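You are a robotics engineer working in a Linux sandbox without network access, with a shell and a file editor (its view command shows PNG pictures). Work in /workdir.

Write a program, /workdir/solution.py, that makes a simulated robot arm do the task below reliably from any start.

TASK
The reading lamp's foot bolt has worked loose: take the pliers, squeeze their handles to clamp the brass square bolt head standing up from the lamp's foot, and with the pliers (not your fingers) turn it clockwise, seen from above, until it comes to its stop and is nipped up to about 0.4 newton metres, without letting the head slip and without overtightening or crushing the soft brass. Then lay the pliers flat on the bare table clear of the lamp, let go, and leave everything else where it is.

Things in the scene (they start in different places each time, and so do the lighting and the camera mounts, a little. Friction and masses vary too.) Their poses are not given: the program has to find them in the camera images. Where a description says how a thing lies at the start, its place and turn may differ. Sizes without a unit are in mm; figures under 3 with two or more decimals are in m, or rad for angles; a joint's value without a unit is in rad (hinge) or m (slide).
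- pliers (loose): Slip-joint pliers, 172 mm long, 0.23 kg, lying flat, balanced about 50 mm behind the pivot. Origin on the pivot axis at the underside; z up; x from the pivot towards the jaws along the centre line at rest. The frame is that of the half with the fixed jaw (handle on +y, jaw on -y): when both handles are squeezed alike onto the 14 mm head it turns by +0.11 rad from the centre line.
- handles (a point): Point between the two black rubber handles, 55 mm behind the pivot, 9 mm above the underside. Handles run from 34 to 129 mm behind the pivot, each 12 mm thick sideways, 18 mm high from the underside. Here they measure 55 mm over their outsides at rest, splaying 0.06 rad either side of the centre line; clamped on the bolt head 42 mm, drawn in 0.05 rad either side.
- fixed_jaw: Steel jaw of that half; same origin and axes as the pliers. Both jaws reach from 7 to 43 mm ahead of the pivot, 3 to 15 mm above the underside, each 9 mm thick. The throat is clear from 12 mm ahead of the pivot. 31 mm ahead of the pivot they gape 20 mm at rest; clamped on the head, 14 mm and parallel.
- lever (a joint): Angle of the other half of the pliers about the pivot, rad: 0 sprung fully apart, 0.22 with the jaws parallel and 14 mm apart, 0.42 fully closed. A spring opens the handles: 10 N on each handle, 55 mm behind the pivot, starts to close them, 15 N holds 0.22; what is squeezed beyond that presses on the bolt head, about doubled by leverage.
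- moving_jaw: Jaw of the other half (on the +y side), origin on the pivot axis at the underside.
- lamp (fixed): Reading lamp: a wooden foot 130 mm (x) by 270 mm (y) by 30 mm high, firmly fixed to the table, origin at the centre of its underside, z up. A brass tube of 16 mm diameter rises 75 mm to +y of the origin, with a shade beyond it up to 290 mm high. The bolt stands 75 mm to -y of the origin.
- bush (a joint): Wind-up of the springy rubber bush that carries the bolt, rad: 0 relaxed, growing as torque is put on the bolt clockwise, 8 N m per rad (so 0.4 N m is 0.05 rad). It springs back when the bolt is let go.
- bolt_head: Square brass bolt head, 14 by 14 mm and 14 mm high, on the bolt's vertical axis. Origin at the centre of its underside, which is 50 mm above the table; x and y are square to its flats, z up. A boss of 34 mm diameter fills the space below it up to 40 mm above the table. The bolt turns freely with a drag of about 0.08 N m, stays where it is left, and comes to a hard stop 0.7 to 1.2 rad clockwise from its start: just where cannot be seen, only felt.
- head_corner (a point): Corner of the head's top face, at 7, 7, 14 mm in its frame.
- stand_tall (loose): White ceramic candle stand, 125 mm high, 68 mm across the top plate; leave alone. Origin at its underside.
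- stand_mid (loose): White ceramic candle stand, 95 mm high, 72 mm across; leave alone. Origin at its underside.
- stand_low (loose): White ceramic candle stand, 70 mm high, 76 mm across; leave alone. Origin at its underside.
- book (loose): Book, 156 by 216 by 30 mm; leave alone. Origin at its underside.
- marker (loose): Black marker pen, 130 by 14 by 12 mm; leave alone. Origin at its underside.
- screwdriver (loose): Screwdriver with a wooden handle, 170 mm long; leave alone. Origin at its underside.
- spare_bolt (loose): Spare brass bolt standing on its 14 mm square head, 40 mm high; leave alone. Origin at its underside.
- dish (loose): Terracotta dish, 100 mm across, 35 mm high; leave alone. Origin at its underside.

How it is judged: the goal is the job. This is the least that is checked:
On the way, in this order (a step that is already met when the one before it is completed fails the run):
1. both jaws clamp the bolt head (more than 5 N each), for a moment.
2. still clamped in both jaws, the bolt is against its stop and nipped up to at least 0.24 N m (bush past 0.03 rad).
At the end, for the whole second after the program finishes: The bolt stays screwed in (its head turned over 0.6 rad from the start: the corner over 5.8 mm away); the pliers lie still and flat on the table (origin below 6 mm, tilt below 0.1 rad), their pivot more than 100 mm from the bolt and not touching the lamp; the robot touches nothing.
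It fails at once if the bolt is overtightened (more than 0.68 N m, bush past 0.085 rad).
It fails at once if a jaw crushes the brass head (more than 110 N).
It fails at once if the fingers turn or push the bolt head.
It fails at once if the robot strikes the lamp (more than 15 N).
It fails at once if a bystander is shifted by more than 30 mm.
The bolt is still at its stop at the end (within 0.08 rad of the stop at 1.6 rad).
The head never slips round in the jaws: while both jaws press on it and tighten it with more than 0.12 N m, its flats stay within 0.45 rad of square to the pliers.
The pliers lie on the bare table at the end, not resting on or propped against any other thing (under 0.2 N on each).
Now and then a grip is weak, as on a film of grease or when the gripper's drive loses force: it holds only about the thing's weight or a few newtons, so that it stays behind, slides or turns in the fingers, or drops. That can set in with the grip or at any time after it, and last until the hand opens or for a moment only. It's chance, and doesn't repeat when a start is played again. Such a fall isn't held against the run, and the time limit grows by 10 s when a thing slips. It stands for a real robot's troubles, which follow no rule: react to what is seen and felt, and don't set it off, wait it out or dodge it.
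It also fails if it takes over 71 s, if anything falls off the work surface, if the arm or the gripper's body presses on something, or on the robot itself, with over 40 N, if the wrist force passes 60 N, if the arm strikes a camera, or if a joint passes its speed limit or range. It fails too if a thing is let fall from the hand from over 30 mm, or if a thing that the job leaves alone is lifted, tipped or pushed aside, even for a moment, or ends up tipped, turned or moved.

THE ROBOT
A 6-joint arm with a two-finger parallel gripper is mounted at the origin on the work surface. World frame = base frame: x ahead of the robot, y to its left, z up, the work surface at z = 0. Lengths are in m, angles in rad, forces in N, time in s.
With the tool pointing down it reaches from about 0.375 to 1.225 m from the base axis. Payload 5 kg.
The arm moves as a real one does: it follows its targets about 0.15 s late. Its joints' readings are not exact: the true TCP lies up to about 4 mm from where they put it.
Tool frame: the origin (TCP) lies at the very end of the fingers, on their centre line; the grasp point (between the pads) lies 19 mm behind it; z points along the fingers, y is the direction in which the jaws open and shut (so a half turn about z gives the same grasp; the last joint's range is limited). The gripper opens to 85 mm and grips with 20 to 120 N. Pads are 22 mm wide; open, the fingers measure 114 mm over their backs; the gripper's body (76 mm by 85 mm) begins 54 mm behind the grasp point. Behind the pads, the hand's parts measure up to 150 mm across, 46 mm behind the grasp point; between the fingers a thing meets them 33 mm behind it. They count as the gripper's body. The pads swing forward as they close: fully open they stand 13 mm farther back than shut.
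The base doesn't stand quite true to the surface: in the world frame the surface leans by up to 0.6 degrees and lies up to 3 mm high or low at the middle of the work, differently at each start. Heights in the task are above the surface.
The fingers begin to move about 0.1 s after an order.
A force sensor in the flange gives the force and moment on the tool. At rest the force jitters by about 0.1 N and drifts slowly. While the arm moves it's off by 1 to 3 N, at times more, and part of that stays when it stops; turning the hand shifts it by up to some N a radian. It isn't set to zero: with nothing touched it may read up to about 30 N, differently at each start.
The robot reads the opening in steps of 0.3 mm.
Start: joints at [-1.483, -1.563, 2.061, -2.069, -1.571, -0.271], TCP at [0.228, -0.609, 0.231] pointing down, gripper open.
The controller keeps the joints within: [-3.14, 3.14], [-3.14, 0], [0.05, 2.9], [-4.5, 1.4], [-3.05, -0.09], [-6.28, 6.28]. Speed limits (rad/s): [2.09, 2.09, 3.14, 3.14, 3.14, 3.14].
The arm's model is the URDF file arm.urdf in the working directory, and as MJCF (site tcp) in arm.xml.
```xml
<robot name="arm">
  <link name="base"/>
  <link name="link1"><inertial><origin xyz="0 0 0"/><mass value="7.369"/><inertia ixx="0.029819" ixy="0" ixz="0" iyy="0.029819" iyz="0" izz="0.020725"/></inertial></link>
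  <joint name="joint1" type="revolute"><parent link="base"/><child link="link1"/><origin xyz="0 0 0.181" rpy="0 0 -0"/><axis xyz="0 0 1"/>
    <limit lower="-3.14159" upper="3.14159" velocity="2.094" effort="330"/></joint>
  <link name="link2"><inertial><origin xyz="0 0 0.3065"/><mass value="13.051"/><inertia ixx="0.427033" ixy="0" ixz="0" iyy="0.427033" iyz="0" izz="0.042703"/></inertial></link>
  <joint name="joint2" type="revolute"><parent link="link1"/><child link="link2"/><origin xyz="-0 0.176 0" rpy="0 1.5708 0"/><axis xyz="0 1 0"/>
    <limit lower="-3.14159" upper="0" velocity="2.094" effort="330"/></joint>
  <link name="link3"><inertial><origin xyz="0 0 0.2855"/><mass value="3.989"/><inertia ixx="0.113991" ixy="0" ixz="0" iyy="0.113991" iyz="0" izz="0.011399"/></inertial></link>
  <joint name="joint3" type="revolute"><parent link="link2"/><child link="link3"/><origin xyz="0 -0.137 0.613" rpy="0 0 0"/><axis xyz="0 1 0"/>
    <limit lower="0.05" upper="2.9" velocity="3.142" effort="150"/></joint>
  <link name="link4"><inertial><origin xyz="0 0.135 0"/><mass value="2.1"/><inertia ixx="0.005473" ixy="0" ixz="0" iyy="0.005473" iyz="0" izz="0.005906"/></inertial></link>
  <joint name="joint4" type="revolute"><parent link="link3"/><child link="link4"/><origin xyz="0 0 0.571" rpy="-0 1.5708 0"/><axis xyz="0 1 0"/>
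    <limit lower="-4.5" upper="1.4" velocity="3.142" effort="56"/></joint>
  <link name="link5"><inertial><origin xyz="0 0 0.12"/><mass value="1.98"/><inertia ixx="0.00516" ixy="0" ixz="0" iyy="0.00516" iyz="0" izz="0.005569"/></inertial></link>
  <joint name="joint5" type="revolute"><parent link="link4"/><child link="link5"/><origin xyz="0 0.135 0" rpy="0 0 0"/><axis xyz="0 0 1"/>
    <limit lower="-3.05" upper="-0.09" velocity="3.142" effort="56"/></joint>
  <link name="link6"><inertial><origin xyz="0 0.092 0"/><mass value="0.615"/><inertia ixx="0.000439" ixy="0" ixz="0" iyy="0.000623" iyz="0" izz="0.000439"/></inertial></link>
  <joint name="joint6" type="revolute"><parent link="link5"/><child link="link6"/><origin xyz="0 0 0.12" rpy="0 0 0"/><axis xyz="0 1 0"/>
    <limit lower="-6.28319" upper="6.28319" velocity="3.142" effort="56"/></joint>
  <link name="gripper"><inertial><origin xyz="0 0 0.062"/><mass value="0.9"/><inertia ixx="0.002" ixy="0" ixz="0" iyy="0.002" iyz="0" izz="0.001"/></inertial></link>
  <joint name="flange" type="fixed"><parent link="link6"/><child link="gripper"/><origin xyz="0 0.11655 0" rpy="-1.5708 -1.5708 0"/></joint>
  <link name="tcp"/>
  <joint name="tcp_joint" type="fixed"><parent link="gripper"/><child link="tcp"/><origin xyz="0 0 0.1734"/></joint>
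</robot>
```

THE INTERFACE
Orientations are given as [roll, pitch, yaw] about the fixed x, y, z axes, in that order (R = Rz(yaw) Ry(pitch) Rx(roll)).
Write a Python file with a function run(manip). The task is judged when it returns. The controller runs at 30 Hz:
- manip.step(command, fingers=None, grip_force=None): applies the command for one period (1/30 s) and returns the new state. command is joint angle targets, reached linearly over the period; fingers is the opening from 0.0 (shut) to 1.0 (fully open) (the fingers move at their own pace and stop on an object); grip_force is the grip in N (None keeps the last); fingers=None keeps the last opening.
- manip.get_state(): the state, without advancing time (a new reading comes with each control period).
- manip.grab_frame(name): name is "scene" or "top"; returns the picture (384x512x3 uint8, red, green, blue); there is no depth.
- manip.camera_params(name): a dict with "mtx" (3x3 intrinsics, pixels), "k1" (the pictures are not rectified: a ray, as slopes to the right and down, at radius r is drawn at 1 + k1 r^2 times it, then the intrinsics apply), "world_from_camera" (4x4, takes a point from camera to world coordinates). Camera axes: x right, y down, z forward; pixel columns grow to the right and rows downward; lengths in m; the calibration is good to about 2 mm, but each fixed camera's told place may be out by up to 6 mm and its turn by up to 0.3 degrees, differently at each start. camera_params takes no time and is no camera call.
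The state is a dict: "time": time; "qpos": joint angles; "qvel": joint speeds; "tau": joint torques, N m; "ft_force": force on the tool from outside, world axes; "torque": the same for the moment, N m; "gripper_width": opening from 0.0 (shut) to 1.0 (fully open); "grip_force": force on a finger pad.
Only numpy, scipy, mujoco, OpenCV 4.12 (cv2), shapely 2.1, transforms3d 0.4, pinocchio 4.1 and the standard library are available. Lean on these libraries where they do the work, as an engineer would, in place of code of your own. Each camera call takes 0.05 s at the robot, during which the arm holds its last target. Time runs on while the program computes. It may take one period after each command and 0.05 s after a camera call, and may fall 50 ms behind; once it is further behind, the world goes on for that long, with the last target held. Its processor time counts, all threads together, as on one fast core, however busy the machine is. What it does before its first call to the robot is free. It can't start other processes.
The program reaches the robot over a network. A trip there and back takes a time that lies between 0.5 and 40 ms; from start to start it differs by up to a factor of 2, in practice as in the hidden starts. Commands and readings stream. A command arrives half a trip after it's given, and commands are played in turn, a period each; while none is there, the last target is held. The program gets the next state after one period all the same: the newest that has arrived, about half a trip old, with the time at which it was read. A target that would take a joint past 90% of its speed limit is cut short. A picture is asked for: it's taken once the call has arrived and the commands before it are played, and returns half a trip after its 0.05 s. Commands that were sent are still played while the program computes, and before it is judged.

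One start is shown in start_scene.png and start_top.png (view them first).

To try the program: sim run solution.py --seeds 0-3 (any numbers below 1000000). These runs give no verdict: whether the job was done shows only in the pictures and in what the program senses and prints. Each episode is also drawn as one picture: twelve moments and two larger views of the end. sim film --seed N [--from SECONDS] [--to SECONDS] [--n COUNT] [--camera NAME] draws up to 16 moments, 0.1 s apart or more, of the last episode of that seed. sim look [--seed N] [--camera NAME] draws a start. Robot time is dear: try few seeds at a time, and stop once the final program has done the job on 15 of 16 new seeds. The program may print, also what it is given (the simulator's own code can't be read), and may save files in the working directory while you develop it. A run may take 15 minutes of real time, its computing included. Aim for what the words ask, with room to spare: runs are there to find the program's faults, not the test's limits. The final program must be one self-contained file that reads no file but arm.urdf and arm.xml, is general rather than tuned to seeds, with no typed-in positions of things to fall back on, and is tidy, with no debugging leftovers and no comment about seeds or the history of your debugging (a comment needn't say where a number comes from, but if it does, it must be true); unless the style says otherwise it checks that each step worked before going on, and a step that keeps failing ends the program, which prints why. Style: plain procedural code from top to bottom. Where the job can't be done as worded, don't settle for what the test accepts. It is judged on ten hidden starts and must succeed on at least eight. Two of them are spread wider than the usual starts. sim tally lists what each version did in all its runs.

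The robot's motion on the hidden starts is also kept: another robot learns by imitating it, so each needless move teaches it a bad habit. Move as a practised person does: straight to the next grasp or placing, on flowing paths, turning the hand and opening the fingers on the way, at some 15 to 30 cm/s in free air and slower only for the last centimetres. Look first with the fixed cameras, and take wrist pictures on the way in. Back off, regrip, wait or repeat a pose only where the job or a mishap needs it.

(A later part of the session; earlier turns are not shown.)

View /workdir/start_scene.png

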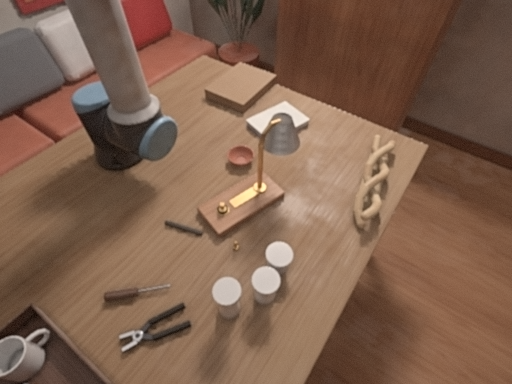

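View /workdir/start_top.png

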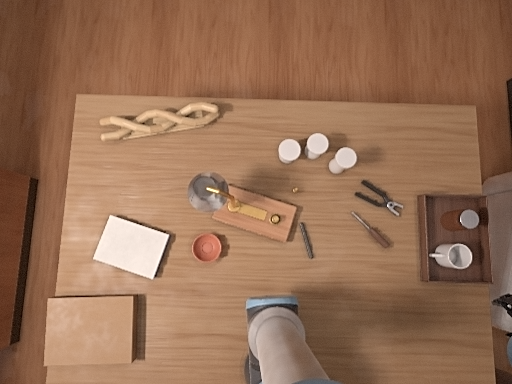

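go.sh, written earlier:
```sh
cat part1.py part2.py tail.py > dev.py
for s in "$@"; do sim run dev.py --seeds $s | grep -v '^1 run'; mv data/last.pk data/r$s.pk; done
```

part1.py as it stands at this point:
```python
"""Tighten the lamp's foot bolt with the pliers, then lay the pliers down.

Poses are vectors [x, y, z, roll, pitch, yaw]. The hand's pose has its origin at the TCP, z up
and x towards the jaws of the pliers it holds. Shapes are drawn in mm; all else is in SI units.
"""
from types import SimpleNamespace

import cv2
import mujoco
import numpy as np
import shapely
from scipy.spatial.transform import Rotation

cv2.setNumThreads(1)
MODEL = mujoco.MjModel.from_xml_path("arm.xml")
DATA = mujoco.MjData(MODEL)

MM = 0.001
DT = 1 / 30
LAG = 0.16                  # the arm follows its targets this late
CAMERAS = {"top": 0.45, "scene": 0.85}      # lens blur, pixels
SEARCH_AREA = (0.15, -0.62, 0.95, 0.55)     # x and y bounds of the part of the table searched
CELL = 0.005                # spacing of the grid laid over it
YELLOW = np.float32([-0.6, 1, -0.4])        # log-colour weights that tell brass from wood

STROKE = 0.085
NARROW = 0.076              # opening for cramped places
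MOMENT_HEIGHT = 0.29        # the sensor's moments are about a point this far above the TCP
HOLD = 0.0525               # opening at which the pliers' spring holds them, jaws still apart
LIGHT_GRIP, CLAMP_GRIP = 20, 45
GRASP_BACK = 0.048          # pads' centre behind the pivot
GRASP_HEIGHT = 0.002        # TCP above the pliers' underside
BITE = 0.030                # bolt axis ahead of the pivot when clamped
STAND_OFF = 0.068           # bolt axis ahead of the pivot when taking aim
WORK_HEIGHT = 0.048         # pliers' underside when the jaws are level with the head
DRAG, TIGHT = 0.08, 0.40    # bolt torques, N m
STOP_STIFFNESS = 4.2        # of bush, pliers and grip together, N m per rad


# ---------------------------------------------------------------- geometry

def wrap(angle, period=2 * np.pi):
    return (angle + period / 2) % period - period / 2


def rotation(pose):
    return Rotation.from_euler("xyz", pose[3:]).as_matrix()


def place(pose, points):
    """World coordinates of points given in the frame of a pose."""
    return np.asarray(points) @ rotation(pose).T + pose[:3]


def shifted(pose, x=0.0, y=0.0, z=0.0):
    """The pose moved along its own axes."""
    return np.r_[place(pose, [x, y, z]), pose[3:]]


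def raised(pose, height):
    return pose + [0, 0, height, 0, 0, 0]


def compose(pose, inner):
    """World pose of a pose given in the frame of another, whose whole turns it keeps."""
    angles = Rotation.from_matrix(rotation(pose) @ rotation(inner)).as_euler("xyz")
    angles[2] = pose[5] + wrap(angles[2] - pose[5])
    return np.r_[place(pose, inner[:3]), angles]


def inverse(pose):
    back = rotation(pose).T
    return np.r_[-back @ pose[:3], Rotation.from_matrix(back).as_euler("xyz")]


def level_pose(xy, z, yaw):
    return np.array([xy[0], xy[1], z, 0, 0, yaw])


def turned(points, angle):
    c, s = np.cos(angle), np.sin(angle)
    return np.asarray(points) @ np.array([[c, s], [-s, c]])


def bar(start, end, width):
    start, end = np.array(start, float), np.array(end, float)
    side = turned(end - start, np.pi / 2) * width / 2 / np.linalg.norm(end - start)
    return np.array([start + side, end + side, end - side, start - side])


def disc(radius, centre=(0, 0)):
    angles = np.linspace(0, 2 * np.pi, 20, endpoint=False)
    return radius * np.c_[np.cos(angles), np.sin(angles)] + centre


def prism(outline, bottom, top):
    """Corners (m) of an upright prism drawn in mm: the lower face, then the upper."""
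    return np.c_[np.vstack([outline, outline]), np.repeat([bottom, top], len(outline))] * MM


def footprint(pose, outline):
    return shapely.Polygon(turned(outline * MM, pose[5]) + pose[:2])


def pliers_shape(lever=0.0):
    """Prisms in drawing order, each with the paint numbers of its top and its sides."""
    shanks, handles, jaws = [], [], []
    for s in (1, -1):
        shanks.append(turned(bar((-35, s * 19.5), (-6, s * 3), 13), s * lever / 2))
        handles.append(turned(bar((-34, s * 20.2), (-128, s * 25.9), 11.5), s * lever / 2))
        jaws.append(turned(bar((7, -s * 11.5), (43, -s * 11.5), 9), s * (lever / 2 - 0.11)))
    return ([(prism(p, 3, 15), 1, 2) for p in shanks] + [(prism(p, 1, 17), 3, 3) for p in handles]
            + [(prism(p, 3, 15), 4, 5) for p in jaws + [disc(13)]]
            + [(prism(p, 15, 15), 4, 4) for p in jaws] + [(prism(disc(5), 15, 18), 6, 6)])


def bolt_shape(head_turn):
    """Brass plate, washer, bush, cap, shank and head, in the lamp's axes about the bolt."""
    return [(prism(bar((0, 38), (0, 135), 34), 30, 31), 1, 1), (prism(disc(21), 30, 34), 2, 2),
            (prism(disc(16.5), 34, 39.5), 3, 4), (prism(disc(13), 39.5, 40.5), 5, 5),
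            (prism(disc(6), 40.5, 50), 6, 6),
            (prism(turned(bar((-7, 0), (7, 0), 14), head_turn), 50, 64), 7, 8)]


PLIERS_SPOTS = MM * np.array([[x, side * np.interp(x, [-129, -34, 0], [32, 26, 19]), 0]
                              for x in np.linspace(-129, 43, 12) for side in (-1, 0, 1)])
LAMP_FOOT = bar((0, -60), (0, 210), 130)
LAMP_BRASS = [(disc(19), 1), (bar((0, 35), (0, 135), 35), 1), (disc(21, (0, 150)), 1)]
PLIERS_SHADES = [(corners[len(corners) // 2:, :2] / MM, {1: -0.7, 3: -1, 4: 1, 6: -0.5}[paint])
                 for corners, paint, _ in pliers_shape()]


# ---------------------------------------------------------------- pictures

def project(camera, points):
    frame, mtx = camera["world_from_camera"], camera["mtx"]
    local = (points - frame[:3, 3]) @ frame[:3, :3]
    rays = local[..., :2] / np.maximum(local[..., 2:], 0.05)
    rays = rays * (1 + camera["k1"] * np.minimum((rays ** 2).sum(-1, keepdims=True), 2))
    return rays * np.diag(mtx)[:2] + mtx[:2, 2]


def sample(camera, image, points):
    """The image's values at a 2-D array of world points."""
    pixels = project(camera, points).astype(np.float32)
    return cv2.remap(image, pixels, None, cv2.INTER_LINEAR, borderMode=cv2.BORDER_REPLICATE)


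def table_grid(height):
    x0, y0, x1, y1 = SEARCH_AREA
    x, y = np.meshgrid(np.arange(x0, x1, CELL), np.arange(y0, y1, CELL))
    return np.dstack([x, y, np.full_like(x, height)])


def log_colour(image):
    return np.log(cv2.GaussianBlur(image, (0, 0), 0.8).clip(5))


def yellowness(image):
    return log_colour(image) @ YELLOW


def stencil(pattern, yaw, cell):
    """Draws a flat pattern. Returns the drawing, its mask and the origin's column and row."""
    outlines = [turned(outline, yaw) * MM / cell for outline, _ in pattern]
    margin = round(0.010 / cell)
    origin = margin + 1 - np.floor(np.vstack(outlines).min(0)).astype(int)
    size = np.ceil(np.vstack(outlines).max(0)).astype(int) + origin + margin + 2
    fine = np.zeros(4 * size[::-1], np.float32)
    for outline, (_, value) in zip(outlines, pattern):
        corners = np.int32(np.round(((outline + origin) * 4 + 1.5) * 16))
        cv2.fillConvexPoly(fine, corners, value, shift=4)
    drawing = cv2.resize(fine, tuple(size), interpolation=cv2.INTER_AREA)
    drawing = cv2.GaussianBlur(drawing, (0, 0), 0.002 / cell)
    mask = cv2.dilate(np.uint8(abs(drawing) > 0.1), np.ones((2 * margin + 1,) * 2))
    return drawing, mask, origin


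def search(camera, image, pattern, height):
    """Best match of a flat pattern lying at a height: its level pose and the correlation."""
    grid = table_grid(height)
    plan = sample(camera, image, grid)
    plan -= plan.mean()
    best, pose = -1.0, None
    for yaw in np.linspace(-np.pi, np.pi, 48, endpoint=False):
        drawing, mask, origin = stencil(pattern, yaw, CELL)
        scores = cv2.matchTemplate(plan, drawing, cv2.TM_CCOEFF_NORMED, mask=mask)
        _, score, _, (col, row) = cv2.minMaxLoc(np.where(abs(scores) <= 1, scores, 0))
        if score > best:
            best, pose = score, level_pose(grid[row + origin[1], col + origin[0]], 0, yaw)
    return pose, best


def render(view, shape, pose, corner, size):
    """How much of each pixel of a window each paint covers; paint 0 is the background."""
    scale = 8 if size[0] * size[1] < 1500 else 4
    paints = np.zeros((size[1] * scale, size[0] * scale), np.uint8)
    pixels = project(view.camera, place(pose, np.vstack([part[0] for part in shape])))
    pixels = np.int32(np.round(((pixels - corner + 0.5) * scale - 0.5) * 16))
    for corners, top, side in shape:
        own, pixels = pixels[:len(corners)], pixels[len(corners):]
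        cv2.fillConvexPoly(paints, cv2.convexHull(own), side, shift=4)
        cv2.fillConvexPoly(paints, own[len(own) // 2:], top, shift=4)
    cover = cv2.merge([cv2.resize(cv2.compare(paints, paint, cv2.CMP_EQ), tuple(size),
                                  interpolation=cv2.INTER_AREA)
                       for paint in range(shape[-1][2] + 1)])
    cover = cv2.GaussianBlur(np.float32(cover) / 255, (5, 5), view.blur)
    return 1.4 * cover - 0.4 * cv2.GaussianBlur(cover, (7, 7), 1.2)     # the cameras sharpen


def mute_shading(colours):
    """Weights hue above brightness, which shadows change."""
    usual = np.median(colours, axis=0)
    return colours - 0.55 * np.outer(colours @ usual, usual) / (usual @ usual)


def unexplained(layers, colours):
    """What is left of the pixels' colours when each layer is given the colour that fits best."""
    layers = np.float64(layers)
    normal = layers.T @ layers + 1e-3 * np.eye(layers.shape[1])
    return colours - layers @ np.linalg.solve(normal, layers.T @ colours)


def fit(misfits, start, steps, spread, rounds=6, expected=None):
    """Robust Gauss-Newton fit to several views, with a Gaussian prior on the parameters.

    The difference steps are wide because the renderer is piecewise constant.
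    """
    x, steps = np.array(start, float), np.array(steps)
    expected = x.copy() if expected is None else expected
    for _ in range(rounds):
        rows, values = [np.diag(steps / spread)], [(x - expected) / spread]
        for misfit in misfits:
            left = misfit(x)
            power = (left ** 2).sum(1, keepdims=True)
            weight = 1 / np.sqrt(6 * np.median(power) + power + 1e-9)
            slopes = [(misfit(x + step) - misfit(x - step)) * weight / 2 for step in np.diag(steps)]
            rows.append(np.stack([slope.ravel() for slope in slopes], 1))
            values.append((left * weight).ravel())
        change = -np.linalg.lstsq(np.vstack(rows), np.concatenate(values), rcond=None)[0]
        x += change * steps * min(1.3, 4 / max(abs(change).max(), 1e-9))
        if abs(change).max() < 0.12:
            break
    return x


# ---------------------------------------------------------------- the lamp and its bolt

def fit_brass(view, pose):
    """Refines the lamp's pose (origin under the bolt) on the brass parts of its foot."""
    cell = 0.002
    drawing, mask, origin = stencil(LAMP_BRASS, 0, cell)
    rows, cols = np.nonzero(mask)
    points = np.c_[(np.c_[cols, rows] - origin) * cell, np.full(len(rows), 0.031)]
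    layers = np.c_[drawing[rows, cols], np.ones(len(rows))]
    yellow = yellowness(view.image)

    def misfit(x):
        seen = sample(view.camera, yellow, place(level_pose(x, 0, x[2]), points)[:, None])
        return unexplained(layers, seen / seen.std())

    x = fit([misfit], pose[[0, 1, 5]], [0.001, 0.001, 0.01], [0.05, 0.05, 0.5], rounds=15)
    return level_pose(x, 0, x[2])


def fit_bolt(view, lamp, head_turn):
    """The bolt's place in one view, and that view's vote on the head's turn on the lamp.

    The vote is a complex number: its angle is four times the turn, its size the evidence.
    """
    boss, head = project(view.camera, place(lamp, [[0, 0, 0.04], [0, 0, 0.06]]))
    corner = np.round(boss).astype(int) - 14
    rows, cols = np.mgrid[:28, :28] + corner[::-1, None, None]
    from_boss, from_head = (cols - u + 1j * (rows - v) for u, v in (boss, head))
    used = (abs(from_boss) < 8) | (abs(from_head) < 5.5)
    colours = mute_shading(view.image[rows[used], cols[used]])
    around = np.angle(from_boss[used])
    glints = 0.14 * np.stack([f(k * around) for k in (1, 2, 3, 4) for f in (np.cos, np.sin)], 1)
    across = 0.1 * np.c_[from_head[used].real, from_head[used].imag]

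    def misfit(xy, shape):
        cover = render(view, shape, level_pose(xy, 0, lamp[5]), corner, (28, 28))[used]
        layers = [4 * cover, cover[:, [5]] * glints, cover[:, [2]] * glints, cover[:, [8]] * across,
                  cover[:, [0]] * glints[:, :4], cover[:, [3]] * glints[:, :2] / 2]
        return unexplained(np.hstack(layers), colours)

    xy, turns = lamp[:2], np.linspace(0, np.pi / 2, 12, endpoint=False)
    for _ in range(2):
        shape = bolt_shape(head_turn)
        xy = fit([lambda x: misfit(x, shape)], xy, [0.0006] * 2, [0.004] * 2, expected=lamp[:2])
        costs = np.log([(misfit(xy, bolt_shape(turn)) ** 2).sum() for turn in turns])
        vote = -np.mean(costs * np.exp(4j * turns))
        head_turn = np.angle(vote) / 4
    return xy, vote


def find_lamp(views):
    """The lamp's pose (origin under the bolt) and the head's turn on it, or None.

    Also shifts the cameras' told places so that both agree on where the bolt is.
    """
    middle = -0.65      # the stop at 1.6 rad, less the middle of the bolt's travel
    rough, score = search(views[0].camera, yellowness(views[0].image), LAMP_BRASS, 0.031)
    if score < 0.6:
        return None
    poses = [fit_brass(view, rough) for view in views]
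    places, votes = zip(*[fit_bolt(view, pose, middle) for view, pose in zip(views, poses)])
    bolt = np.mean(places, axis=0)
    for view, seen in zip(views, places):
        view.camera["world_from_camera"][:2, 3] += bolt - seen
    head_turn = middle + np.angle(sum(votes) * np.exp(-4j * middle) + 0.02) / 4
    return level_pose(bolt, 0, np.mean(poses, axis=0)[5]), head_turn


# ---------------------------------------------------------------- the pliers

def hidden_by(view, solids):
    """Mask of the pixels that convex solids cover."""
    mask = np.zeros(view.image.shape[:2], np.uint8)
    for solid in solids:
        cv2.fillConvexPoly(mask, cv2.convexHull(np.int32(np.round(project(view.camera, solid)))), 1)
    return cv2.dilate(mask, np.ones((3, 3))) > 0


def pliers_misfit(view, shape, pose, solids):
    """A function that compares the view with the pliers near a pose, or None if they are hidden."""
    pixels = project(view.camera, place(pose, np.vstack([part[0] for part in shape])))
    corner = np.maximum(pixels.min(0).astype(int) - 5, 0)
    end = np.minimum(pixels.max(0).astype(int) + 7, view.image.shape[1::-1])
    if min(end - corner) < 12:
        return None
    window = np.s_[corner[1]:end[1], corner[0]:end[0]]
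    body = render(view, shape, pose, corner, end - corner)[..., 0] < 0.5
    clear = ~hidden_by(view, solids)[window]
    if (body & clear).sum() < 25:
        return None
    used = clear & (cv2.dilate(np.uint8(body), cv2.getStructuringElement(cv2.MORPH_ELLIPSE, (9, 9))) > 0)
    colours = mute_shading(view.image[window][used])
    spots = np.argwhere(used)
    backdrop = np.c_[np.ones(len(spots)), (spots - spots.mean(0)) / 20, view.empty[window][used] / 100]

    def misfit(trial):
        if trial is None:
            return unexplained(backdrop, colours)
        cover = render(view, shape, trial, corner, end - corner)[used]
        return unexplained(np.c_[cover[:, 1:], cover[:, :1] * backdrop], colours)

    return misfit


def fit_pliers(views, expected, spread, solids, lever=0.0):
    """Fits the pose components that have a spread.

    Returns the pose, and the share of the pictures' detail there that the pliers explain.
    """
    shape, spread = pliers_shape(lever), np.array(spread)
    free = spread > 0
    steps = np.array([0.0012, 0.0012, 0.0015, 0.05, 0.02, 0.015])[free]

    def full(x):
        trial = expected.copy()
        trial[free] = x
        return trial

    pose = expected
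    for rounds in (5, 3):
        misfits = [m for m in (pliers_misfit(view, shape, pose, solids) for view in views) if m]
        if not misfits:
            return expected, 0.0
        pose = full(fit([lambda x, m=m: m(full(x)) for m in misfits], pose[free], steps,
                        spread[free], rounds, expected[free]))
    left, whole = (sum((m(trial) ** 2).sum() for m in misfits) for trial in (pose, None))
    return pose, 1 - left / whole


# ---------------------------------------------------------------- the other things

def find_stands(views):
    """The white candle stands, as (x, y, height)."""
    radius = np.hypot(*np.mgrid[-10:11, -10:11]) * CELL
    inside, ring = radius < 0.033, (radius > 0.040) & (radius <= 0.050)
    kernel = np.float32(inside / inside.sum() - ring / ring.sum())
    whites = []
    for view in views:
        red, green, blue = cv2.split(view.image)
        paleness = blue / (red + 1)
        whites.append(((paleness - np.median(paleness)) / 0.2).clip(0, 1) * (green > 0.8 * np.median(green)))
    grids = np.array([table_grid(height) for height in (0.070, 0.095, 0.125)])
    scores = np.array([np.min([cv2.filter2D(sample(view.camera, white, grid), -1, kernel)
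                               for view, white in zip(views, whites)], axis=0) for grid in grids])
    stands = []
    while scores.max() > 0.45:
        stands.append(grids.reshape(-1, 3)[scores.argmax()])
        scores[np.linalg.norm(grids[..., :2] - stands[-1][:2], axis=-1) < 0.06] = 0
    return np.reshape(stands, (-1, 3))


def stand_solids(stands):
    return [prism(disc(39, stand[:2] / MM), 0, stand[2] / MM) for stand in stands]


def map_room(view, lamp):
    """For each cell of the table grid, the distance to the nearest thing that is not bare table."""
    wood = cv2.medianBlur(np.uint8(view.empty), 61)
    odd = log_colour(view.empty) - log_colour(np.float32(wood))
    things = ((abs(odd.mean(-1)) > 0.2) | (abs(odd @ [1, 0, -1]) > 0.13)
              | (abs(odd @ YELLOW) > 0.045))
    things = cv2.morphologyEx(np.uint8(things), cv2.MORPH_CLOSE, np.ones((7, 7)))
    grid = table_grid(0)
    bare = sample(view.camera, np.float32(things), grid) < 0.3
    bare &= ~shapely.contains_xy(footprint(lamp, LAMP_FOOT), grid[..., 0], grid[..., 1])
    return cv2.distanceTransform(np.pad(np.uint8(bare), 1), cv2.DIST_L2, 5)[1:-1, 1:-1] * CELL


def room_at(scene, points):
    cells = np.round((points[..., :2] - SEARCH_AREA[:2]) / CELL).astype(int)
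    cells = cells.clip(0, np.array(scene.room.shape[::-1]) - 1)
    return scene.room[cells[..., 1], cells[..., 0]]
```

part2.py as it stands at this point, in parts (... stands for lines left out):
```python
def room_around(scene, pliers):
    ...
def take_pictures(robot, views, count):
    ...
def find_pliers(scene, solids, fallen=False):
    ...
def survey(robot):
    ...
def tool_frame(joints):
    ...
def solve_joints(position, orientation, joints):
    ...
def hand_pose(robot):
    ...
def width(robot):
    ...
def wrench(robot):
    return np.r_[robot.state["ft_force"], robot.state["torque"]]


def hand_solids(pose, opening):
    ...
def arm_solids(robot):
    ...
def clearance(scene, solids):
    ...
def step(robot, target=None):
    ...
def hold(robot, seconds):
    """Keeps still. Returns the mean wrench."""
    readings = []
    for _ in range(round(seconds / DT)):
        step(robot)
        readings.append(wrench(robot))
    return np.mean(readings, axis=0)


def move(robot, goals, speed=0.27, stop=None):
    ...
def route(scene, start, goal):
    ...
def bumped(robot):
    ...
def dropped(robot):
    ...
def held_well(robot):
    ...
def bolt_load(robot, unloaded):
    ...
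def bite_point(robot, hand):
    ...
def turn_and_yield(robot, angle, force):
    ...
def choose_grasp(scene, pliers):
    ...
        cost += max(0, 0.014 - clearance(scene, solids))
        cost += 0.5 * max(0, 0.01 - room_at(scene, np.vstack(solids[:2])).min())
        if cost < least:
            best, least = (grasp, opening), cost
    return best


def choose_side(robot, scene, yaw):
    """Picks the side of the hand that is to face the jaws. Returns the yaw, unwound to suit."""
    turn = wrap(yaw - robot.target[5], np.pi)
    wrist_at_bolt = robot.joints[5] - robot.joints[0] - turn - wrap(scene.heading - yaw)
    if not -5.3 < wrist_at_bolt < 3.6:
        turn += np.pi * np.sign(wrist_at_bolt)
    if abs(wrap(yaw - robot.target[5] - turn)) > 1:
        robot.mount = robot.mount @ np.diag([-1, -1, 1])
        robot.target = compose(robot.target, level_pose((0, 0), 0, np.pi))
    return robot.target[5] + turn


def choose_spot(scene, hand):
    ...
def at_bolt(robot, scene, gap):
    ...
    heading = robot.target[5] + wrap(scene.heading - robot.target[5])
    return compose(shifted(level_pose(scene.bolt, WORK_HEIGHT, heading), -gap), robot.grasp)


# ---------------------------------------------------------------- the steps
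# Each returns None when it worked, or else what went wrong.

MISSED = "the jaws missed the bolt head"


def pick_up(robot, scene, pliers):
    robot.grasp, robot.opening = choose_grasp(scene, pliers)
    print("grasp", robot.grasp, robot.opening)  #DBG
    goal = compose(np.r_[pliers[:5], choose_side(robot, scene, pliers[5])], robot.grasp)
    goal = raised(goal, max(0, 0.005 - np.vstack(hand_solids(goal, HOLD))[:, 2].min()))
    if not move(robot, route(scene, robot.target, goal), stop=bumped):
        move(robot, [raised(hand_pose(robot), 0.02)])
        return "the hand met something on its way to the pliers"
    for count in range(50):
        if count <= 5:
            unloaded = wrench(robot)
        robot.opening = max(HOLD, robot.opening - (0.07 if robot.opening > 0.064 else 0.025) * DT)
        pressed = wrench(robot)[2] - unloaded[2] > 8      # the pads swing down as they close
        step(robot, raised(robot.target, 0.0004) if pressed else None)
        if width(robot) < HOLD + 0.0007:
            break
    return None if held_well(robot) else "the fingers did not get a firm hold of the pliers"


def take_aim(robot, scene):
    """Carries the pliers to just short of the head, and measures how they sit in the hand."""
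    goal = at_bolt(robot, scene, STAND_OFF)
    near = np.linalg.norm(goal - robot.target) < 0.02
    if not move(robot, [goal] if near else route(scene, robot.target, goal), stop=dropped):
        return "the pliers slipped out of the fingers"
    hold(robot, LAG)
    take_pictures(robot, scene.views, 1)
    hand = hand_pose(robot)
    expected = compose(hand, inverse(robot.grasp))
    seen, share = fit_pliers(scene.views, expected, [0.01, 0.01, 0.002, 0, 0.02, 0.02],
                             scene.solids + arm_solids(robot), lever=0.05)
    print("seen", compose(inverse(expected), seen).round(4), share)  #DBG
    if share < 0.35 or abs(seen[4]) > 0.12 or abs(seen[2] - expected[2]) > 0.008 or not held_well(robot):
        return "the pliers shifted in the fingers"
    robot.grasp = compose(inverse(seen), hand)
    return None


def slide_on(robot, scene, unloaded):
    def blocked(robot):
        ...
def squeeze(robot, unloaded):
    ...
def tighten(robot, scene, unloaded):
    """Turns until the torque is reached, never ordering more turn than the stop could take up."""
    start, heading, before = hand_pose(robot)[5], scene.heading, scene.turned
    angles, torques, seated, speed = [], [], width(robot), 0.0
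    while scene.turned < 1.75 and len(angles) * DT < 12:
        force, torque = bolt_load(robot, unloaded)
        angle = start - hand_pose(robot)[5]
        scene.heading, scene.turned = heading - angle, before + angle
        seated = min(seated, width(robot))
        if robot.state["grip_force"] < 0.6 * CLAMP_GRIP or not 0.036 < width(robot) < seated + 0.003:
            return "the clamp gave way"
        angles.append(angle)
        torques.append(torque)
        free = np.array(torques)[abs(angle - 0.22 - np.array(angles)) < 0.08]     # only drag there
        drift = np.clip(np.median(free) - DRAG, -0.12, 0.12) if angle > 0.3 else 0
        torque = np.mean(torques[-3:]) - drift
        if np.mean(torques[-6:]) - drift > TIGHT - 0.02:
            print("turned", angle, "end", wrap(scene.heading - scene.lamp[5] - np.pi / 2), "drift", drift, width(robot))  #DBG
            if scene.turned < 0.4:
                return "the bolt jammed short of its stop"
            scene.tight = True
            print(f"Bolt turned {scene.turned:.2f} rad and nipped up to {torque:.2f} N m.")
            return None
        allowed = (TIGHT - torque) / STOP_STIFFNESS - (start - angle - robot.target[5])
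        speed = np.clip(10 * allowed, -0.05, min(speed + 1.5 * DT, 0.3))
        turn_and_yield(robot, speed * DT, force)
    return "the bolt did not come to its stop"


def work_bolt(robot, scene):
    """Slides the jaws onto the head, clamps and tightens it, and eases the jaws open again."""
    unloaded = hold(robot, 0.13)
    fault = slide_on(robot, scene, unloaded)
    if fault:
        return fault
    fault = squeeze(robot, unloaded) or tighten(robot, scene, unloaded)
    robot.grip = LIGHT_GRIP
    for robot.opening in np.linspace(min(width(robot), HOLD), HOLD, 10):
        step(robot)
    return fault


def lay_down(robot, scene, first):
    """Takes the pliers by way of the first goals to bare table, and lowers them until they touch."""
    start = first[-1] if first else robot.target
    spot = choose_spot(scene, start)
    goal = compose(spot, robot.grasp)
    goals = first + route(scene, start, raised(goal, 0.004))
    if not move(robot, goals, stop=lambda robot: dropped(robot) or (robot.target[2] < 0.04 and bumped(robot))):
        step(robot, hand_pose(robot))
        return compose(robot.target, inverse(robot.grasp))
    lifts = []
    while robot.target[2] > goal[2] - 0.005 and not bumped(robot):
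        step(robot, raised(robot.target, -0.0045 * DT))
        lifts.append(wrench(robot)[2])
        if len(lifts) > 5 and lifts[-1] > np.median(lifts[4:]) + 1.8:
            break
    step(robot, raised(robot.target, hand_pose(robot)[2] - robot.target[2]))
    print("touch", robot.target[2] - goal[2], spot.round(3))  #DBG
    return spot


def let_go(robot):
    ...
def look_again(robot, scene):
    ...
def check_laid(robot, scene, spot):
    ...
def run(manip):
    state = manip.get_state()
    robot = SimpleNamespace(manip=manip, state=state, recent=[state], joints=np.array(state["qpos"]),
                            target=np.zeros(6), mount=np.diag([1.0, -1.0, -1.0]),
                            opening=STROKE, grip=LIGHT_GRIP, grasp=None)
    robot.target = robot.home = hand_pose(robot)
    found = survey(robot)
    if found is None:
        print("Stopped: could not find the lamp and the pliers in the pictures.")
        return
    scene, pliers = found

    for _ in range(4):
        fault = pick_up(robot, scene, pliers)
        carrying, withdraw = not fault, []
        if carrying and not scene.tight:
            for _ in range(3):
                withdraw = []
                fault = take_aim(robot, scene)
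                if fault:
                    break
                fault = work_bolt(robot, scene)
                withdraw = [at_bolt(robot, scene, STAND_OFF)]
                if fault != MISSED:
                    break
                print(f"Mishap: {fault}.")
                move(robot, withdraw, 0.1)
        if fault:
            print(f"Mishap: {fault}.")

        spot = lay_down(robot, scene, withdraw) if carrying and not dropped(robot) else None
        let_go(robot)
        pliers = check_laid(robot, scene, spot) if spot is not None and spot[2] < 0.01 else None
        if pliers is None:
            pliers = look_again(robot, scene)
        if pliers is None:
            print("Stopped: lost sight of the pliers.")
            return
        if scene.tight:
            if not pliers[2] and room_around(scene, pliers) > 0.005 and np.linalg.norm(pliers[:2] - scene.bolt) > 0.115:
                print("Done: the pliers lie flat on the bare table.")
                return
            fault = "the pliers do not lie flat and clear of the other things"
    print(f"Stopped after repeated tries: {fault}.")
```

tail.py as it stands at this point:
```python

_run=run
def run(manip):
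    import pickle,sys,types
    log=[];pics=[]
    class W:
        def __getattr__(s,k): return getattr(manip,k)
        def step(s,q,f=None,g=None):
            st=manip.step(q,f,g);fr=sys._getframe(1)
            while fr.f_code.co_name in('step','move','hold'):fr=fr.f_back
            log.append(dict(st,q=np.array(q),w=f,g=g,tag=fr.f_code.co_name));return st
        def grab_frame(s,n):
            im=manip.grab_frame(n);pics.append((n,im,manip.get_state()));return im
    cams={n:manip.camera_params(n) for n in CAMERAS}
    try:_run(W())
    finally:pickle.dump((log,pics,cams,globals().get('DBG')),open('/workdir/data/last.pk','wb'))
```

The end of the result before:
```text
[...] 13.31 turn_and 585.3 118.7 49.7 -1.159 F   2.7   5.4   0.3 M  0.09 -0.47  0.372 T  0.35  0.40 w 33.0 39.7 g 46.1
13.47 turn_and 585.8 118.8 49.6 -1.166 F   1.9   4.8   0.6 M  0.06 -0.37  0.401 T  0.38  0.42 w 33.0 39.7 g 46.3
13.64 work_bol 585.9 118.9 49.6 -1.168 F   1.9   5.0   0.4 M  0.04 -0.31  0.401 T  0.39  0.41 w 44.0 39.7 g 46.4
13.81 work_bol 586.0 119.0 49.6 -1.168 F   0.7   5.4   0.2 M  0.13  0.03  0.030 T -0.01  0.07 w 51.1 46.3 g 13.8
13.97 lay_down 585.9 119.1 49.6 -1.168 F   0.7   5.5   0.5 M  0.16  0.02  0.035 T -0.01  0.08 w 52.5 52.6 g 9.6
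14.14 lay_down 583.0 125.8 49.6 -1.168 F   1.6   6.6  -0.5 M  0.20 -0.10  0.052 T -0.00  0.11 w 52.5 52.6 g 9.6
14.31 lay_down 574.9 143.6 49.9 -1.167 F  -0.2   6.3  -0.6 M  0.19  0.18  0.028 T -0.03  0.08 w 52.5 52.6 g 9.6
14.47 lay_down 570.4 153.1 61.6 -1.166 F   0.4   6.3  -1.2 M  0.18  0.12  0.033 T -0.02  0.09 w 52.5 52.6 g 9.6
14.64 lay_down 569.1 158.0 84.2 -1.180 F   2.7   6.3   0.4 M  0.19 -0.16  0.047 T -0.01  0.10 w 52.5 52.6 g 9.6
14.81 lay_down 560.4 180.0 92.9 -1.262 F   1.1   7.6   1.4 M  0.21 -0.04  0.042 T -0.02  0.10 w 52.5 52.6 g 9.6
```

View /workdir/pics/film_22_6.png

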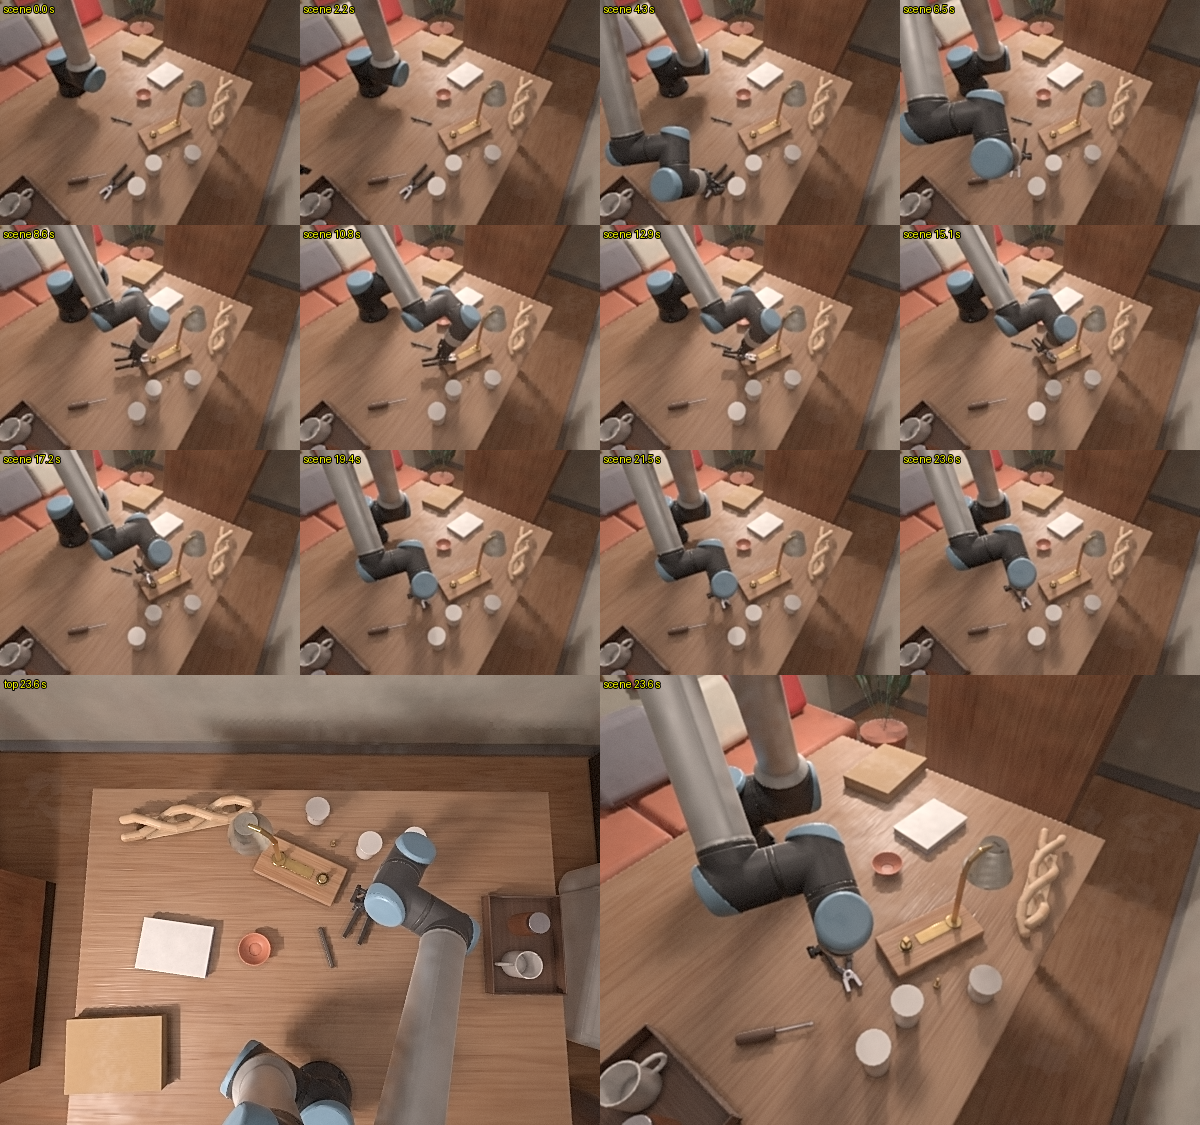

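```bash
cd /workdir; python3 - <<'E'
s=open('part1.py').read()
s=s.replace("HOLD = 0.0525","HAND_MOMENT = 2.4           # moment of the hand's and the pliers' weight about it if held level, N m\nHOLD = 0.0525")
open('part1.py','w').write(s)
s=open('part2.py').read()
def R(a,b):
    global s
    assert s.count(a)==1,(a,s.count(a)); s=s.replace(a,b)
R('''    return np.r_[robot.state["ft_force"], robot.state["torque"]]
''','''    """The sensor's force and moment, less the moment that a leaning hand's weight adds."""
    along = tool_frame(robot.state["qpos"])[1][:, 2]
    return np.r_[robot.state["ft_force"], robot.state["torque"] - np.cross(along, [0, 0, -HAND_MOMENT])]
''')
R("np.clip(np.median(free) - DRAG, -0.12, 0.12)","np.clip(np.median(free) - DRAG, -0.25 * angle, 0.15 * angle)")
R('''def choose_side(''','''def choose_stroke(scene, grasp):
    """Picks the pair of flats that leaves the most room to turn, and notes how far that is."""
    handles = prism(bar((-130, 0), (-30, 0), 64), 0, 18)
    strokes = []
    for quarter in (0, 1, -1):
        heading, room = scene.heading + quarter * np.pi / 2, np.inf
        for angle in np.arange(0, max(1.35 - scene.turned, 0.25), 0.1):
            poses = [shifted(level_pose(scene.bolt, WORK_HEIGHT, heading - angle), -gap)
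                     for gap in (BITE, STAND_OFF)]
            solids = [solid for pose in poses for solid in hand_solids(compose(pose, grasp), HOLD)]
            if clearance(scene, solids + [place(poses[1], handles)]) < 0.01:
                room = angle - 0.1
                break
        strokes.append((room - 0.2 * abs(quarter), heading, room))
        if room + scene.turned > 1.05 and room > 0.15:
            break
    _, scene.heading, scene.stroke = max(strokes)
    print("stroke", strokes)  #DBG


def choose_side(''')
R('''    print("grasp", robot.grasp, robot.opening)  #DBG
''','''    print("grasp", robot.grasp, robot.opening)  #DBG
    robot.planned_grasp, robot.picked_at = robot.grasp, pliers[:2]
    if not scene.tight:
        choose_stroke(scene, robot.grasp)
''')
R('''MISSED = "the jaws missed the bolt head"
''','''MISSED = "the jaws missed the bolt head"
CRAMPED = "no room to turn further on these flats"
''')
R('''        allowed = (TIGHT''','''        if angle > scene.stroke and torque < 2 * DRAG:
            return CRAMPED
        allowed = (TIGHT''')
R('''                if fault != MISSED:
                    break
                print(f"Mishap: {fault}.")
                move(robot, withdraw, 0.1)
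''','''                if fault not in (MISSED, CRAMPED):
                    break
                print(f"Taking a new bite: {fault}.")
                move(robot, withdraw, 0.1)
                choose_stroke(scene, robot.grasp)
''')
R('''    goal = at_bolt(robot, scene, STAND_OFF)
    near''','''    if scene.stroke <= 0:
        return "no room for the pliers at the bolt"
    goal = at_bolt(robot, scene, STAND_OFF)
    near''')
R('''    goal = compose(spot, robot.grasp)
    goals = first + route(scene, start, raised(goal, 0.004))
''','''    goal = compose(spot, robot.grasp)
    if abs(robot.grasp[4] - robot.planned_grasp[4]) < 0.05:       # they sit as they were picked up
        goal[2:5] = compose(spot, robot.planned_grasp)[2:5]
    doubt = 0.002 + 0.01 * np.linalg.norm(spot[:2] - robot.picked_at)     # the table leans
    goals = first + route(scene, start, raised(goal, doubt))
''')
R("goal[2] - 0.005 and","goal[2] - doubt and")
R("grasp=None)","grasp=None, planned_grasp=None, picked_at=None)")
R('''    robot.grasp = compose(inverse(seen), hand)
''','''    robot.grasp = compose(inverse(seen), hand)
    globals().setdefault("DBG", []).append((expected, seen, hand, robot.mount, robot.state))  #DBG
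''')
R('''        step(robot)
    return fault
''','''        step(robot)
    print("after release", bolt_load(robot, unloaded))  #DBG
    return fault
''')
open('part2.py','w').write(s)
E
sed -i "s/in('step','move','hold')/in('step','move','hold','turn_and_yield')/" tail.py
bash go.sh 6 2 3 5 7 9 | grep -v -e drawn -e 'pliers \['
```

```text
seed 6: ran (21.32 s, 1.05 s of it while the program computed)
  peaks (forces smoothed over 0.04 s; joint_speed as a share of its limit): {'wrist_N': 10.63, 'joint_speed': 0.39}
  printed:
    lamp [ 0.6448 -0.0045  0.      0.      0.     -0.4222] head -0.3136435338101539
    grasp [-0.0516   0.       0.00605  0.       0.45     0.     ] 0.076
    stroke [(inf, np.float64(0.834907652568541), inf)]
    seen [ 0.0023  0.0014 -0.0018 -0.     -0.0057  0.0126] 0.7980546759384589
    shift [-0.0002 -0.0021 -0.0001] 0.04070245901639344 45.53344080224633
    turned 1.1430429057187823 end -1.4566864395289363 drift -0.15604203483642803 0.04070245901639344
    Bolt turned 1.14 rad and nipped up to 0.40 N m.
    after release (array([ 0.06844216, -0.09944361, -0.68503318]), np.float64(-0.10925770996398199))
    touch 0.0013129663104976264 [ 0.566 -0.135  0.     0.     0.    -0.321]
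    laid [-0.0007 -0.0008  0.004   0.      0.      0.0206] 0.8003888429008339 0.030984499
    Done: the pliers lie flat on the bare table.
seed 2: ran (24.29 s, 1.12 s of it while the program computed)
  peaks (forces smoothed over 0.04 s; joint_speed as a share of its limit): {'wrist_N': 19.15, 'joint_speed': 0.64}
  printed:
    lamp [ 0.596   0.1477  0.      0.      0.     -0.2378] head -0.7082326521956372
    grasp [-0.048  0.     0.002  0.     0.     0.   ] 0.085
    stroke [(inf, np.float64(0.62478165163606), inf)]
    seen [ 0.0064 -0.0033  0.0013  0.     -0.0247 -0.0313] 0.8547624525491153
    Taking a new bite: the jaws missed the bolt head.
    stroke [(inf, np.float64(0.62478165163606), inf)]
    seen [-0.0008  0.0009 -0.0026  0.      0.0021 -0.0275] 0.8876532490905705
    shift [-0.0003 -0.0019  0.0001] 0.0399440281030445 45.29007028002525
    turned 1.2217555410380738 end -1.929988193233711 drift 0.01151886799189783 0.0399440281030445
    Bolt turned 1.22 rad and nipped up to 0.39 N m.
    after release (array([-0.86590658,  0.00756246,  0.51754818]), np.float64(0.001974811042736037))
    touch 0.0014525389056475068 [ 0.467  0.049  0.     0.     0.    -6.521]
    laid [-0.0038  0.0035  0.0002  0.      0.      0.0561] 0.7696065724020577 0.024984498
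    Done: the pliers lie flat on the bare table.
seed 3: ran (22.27 s, 1.2 s of it while the program computed)
  peaks (forces smoothed over 0.04 s; joint_speed as a share of its limit): {'wrist_N': 10.65, 'joint_speed': 0.62}
  printed:
    lamp [0.6514 0.1332 0.     0.     0.     0.1665] head -0.5731189739833824
    grasp [-0.048  0.     0.002  0.     0.     0.   ] 0.085
    stroke [(inf, np.float64(1.1641701828156752), inf)]
    seen [ 0.0005 -0.0011 -0.0052 -0.      0.0511  0.0272] 0.7833449654303796
    shift [-0.0004 -0.001   0.    ] 0.0399440281030445 45.37415909919446
    turned 1.0819984771849125 end -1.655117451168295 drift 0.0202190429572532 0.0399440281030445
    Bolt turned 1.08 rad and nipped up to 0.41 N m.
    after release (array([ 0.00337809, -0.35148323,  0.46488612]), np.float64(0.028539784038173484))
    touch -0.001844779386064345 [ 0.498  0.093  0.     0.     0.    -6.228]
    laid [-0.0012  0.0002 -0.0041  0.      0.     -0.0044] 0.7929695957629441 0.035
    Done: the pliers lie flat on the bare table.
seed 5: ran (21.81 s, 1.05 s of it while the program computed)
  peaks (forces smoothed over 0.04 s; joint_speed as a share of its limit): {'wrist_N': 18.62, 'joint_speed': 0.41}
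  printed:
    lamp [ 0.6104  0.0515  0.      0.      0.     -0.1057] head -0.7521108953019049
    grasp [-0.048  0.     0.002  0.     0.     0.   ] 0.085
    stroke [(inf, np.float64(0.7129666995502291), inf)]
    seen [ 0.0015 -0.0011 -0.0044  0.     -0.0154 -0.049 ] 0.7451780948256097
    shift [-0.0003  0.0005  0.0001] 0.0399440281030445 44.93695626966655
    turned 1.2570485635649955 end -2.0091594588669004 drift -0.3142621408912489 0.0399440281030445
    Bolt turned 1.26 rad and nipped up to 0.40 N m.
    after release (array([0.6759241 , 1.62896273, 0.06640553]), np.float64(-0.6869219250615358))
    touch 0.0010241424877954226 [ 0.532 -0.123  0.     0.     0.    -0.495]
    laid [-0.0011 -0.0022  0.0005  0.      0.      0.051 ] 0.6434586008253032 0.042968996
    Done: the pliers lie flat on the bare table.
seed 7: ran (20.37 s, 1.03 s of it while the program computed)
  peaks (forces smoothed over 0.04 s; joint_speed as a share of its limit): {'wrist_N': 11.18, 'joint_speed': 0.39}
  printed:
    lamp [ 0.6357  0.1535  0.      0.      0.     -0.029 ] head -0.6976440176619683
    grasp [-0.048  0.     0.002  0.     0.     0.   ] 0.085
    stroke [(inf, np.float64(0.8441391774072193), inf)]
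    seen [ 0.0005  0.0021 -0.0056 -0.      0.023   0.0041] 0.875257616479243
    shift [-0.0003 -0.0021 -0.    ] 0.0399440281030445 45.352254789322615
    turned 1.107546547771017 end -1.8051905654329852 drift -0.12795930070985156 0.0399440281030445
    Bolt turned 1.11 rad and nipped up to 0.39 N m.
    after release (array([ 0.40699937, -0.18812502, -0.76842318]), np.float64(-0.13877592736327055))
    touch 0.0032900552801938283 [ 0.581 -0.037  0.     0.     0.    -0.867]
    laid [-0.0024 -0.0032  0.0007  0.      0.      0.0215] 0.8171573383595964 0.028969
    Done: the pliers lie flat on the bare table.
seed 9: ran (24.09 s, 1.2 s of it while the program computed)
  peaks (forces smoothed over 0.04 s; joint_speed as a share of its limit): {'wrist_N': 13.49, 'joint_speed': 0.44}
  printed:
    lamp [0.5885 0.154  0.     0.     0.     0.3497] head -0.5683282963562827
    grasp [-0.048  0.     0.002  0.     0.     0.   ] 0.085
    stroke [(inf, np.float64(1.3522108208909729), inf)]
    seen [ 0.0071 -0.0025  0.0026 -0.      0.0346  0.0086] 0.8274875148480473
    shift [-0.0003  0.0002 -0.    ] 0.039691217798594844 45.34094366244972
    turned 1.3098418776090945 end -1.8781701739653773 drift 0.1964762816413642 0.039691217798594844
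    Bolt turned 1.31 rad and nipped up to 0.39 N m.
    after release (array([-0.27210573, -0.52378701,  0.22192835]), np.float64(0.26120621356598733))
    touch 6.975888109353673e-05 [0.378 0.312 0.    0.    0.    0.034]
    laid [-0.0019  0.0035 -0.0004  0.      0.     -0.0161] 0.6437169473536568 0.03
    Done: the pliers lie flat on the bare table.
```

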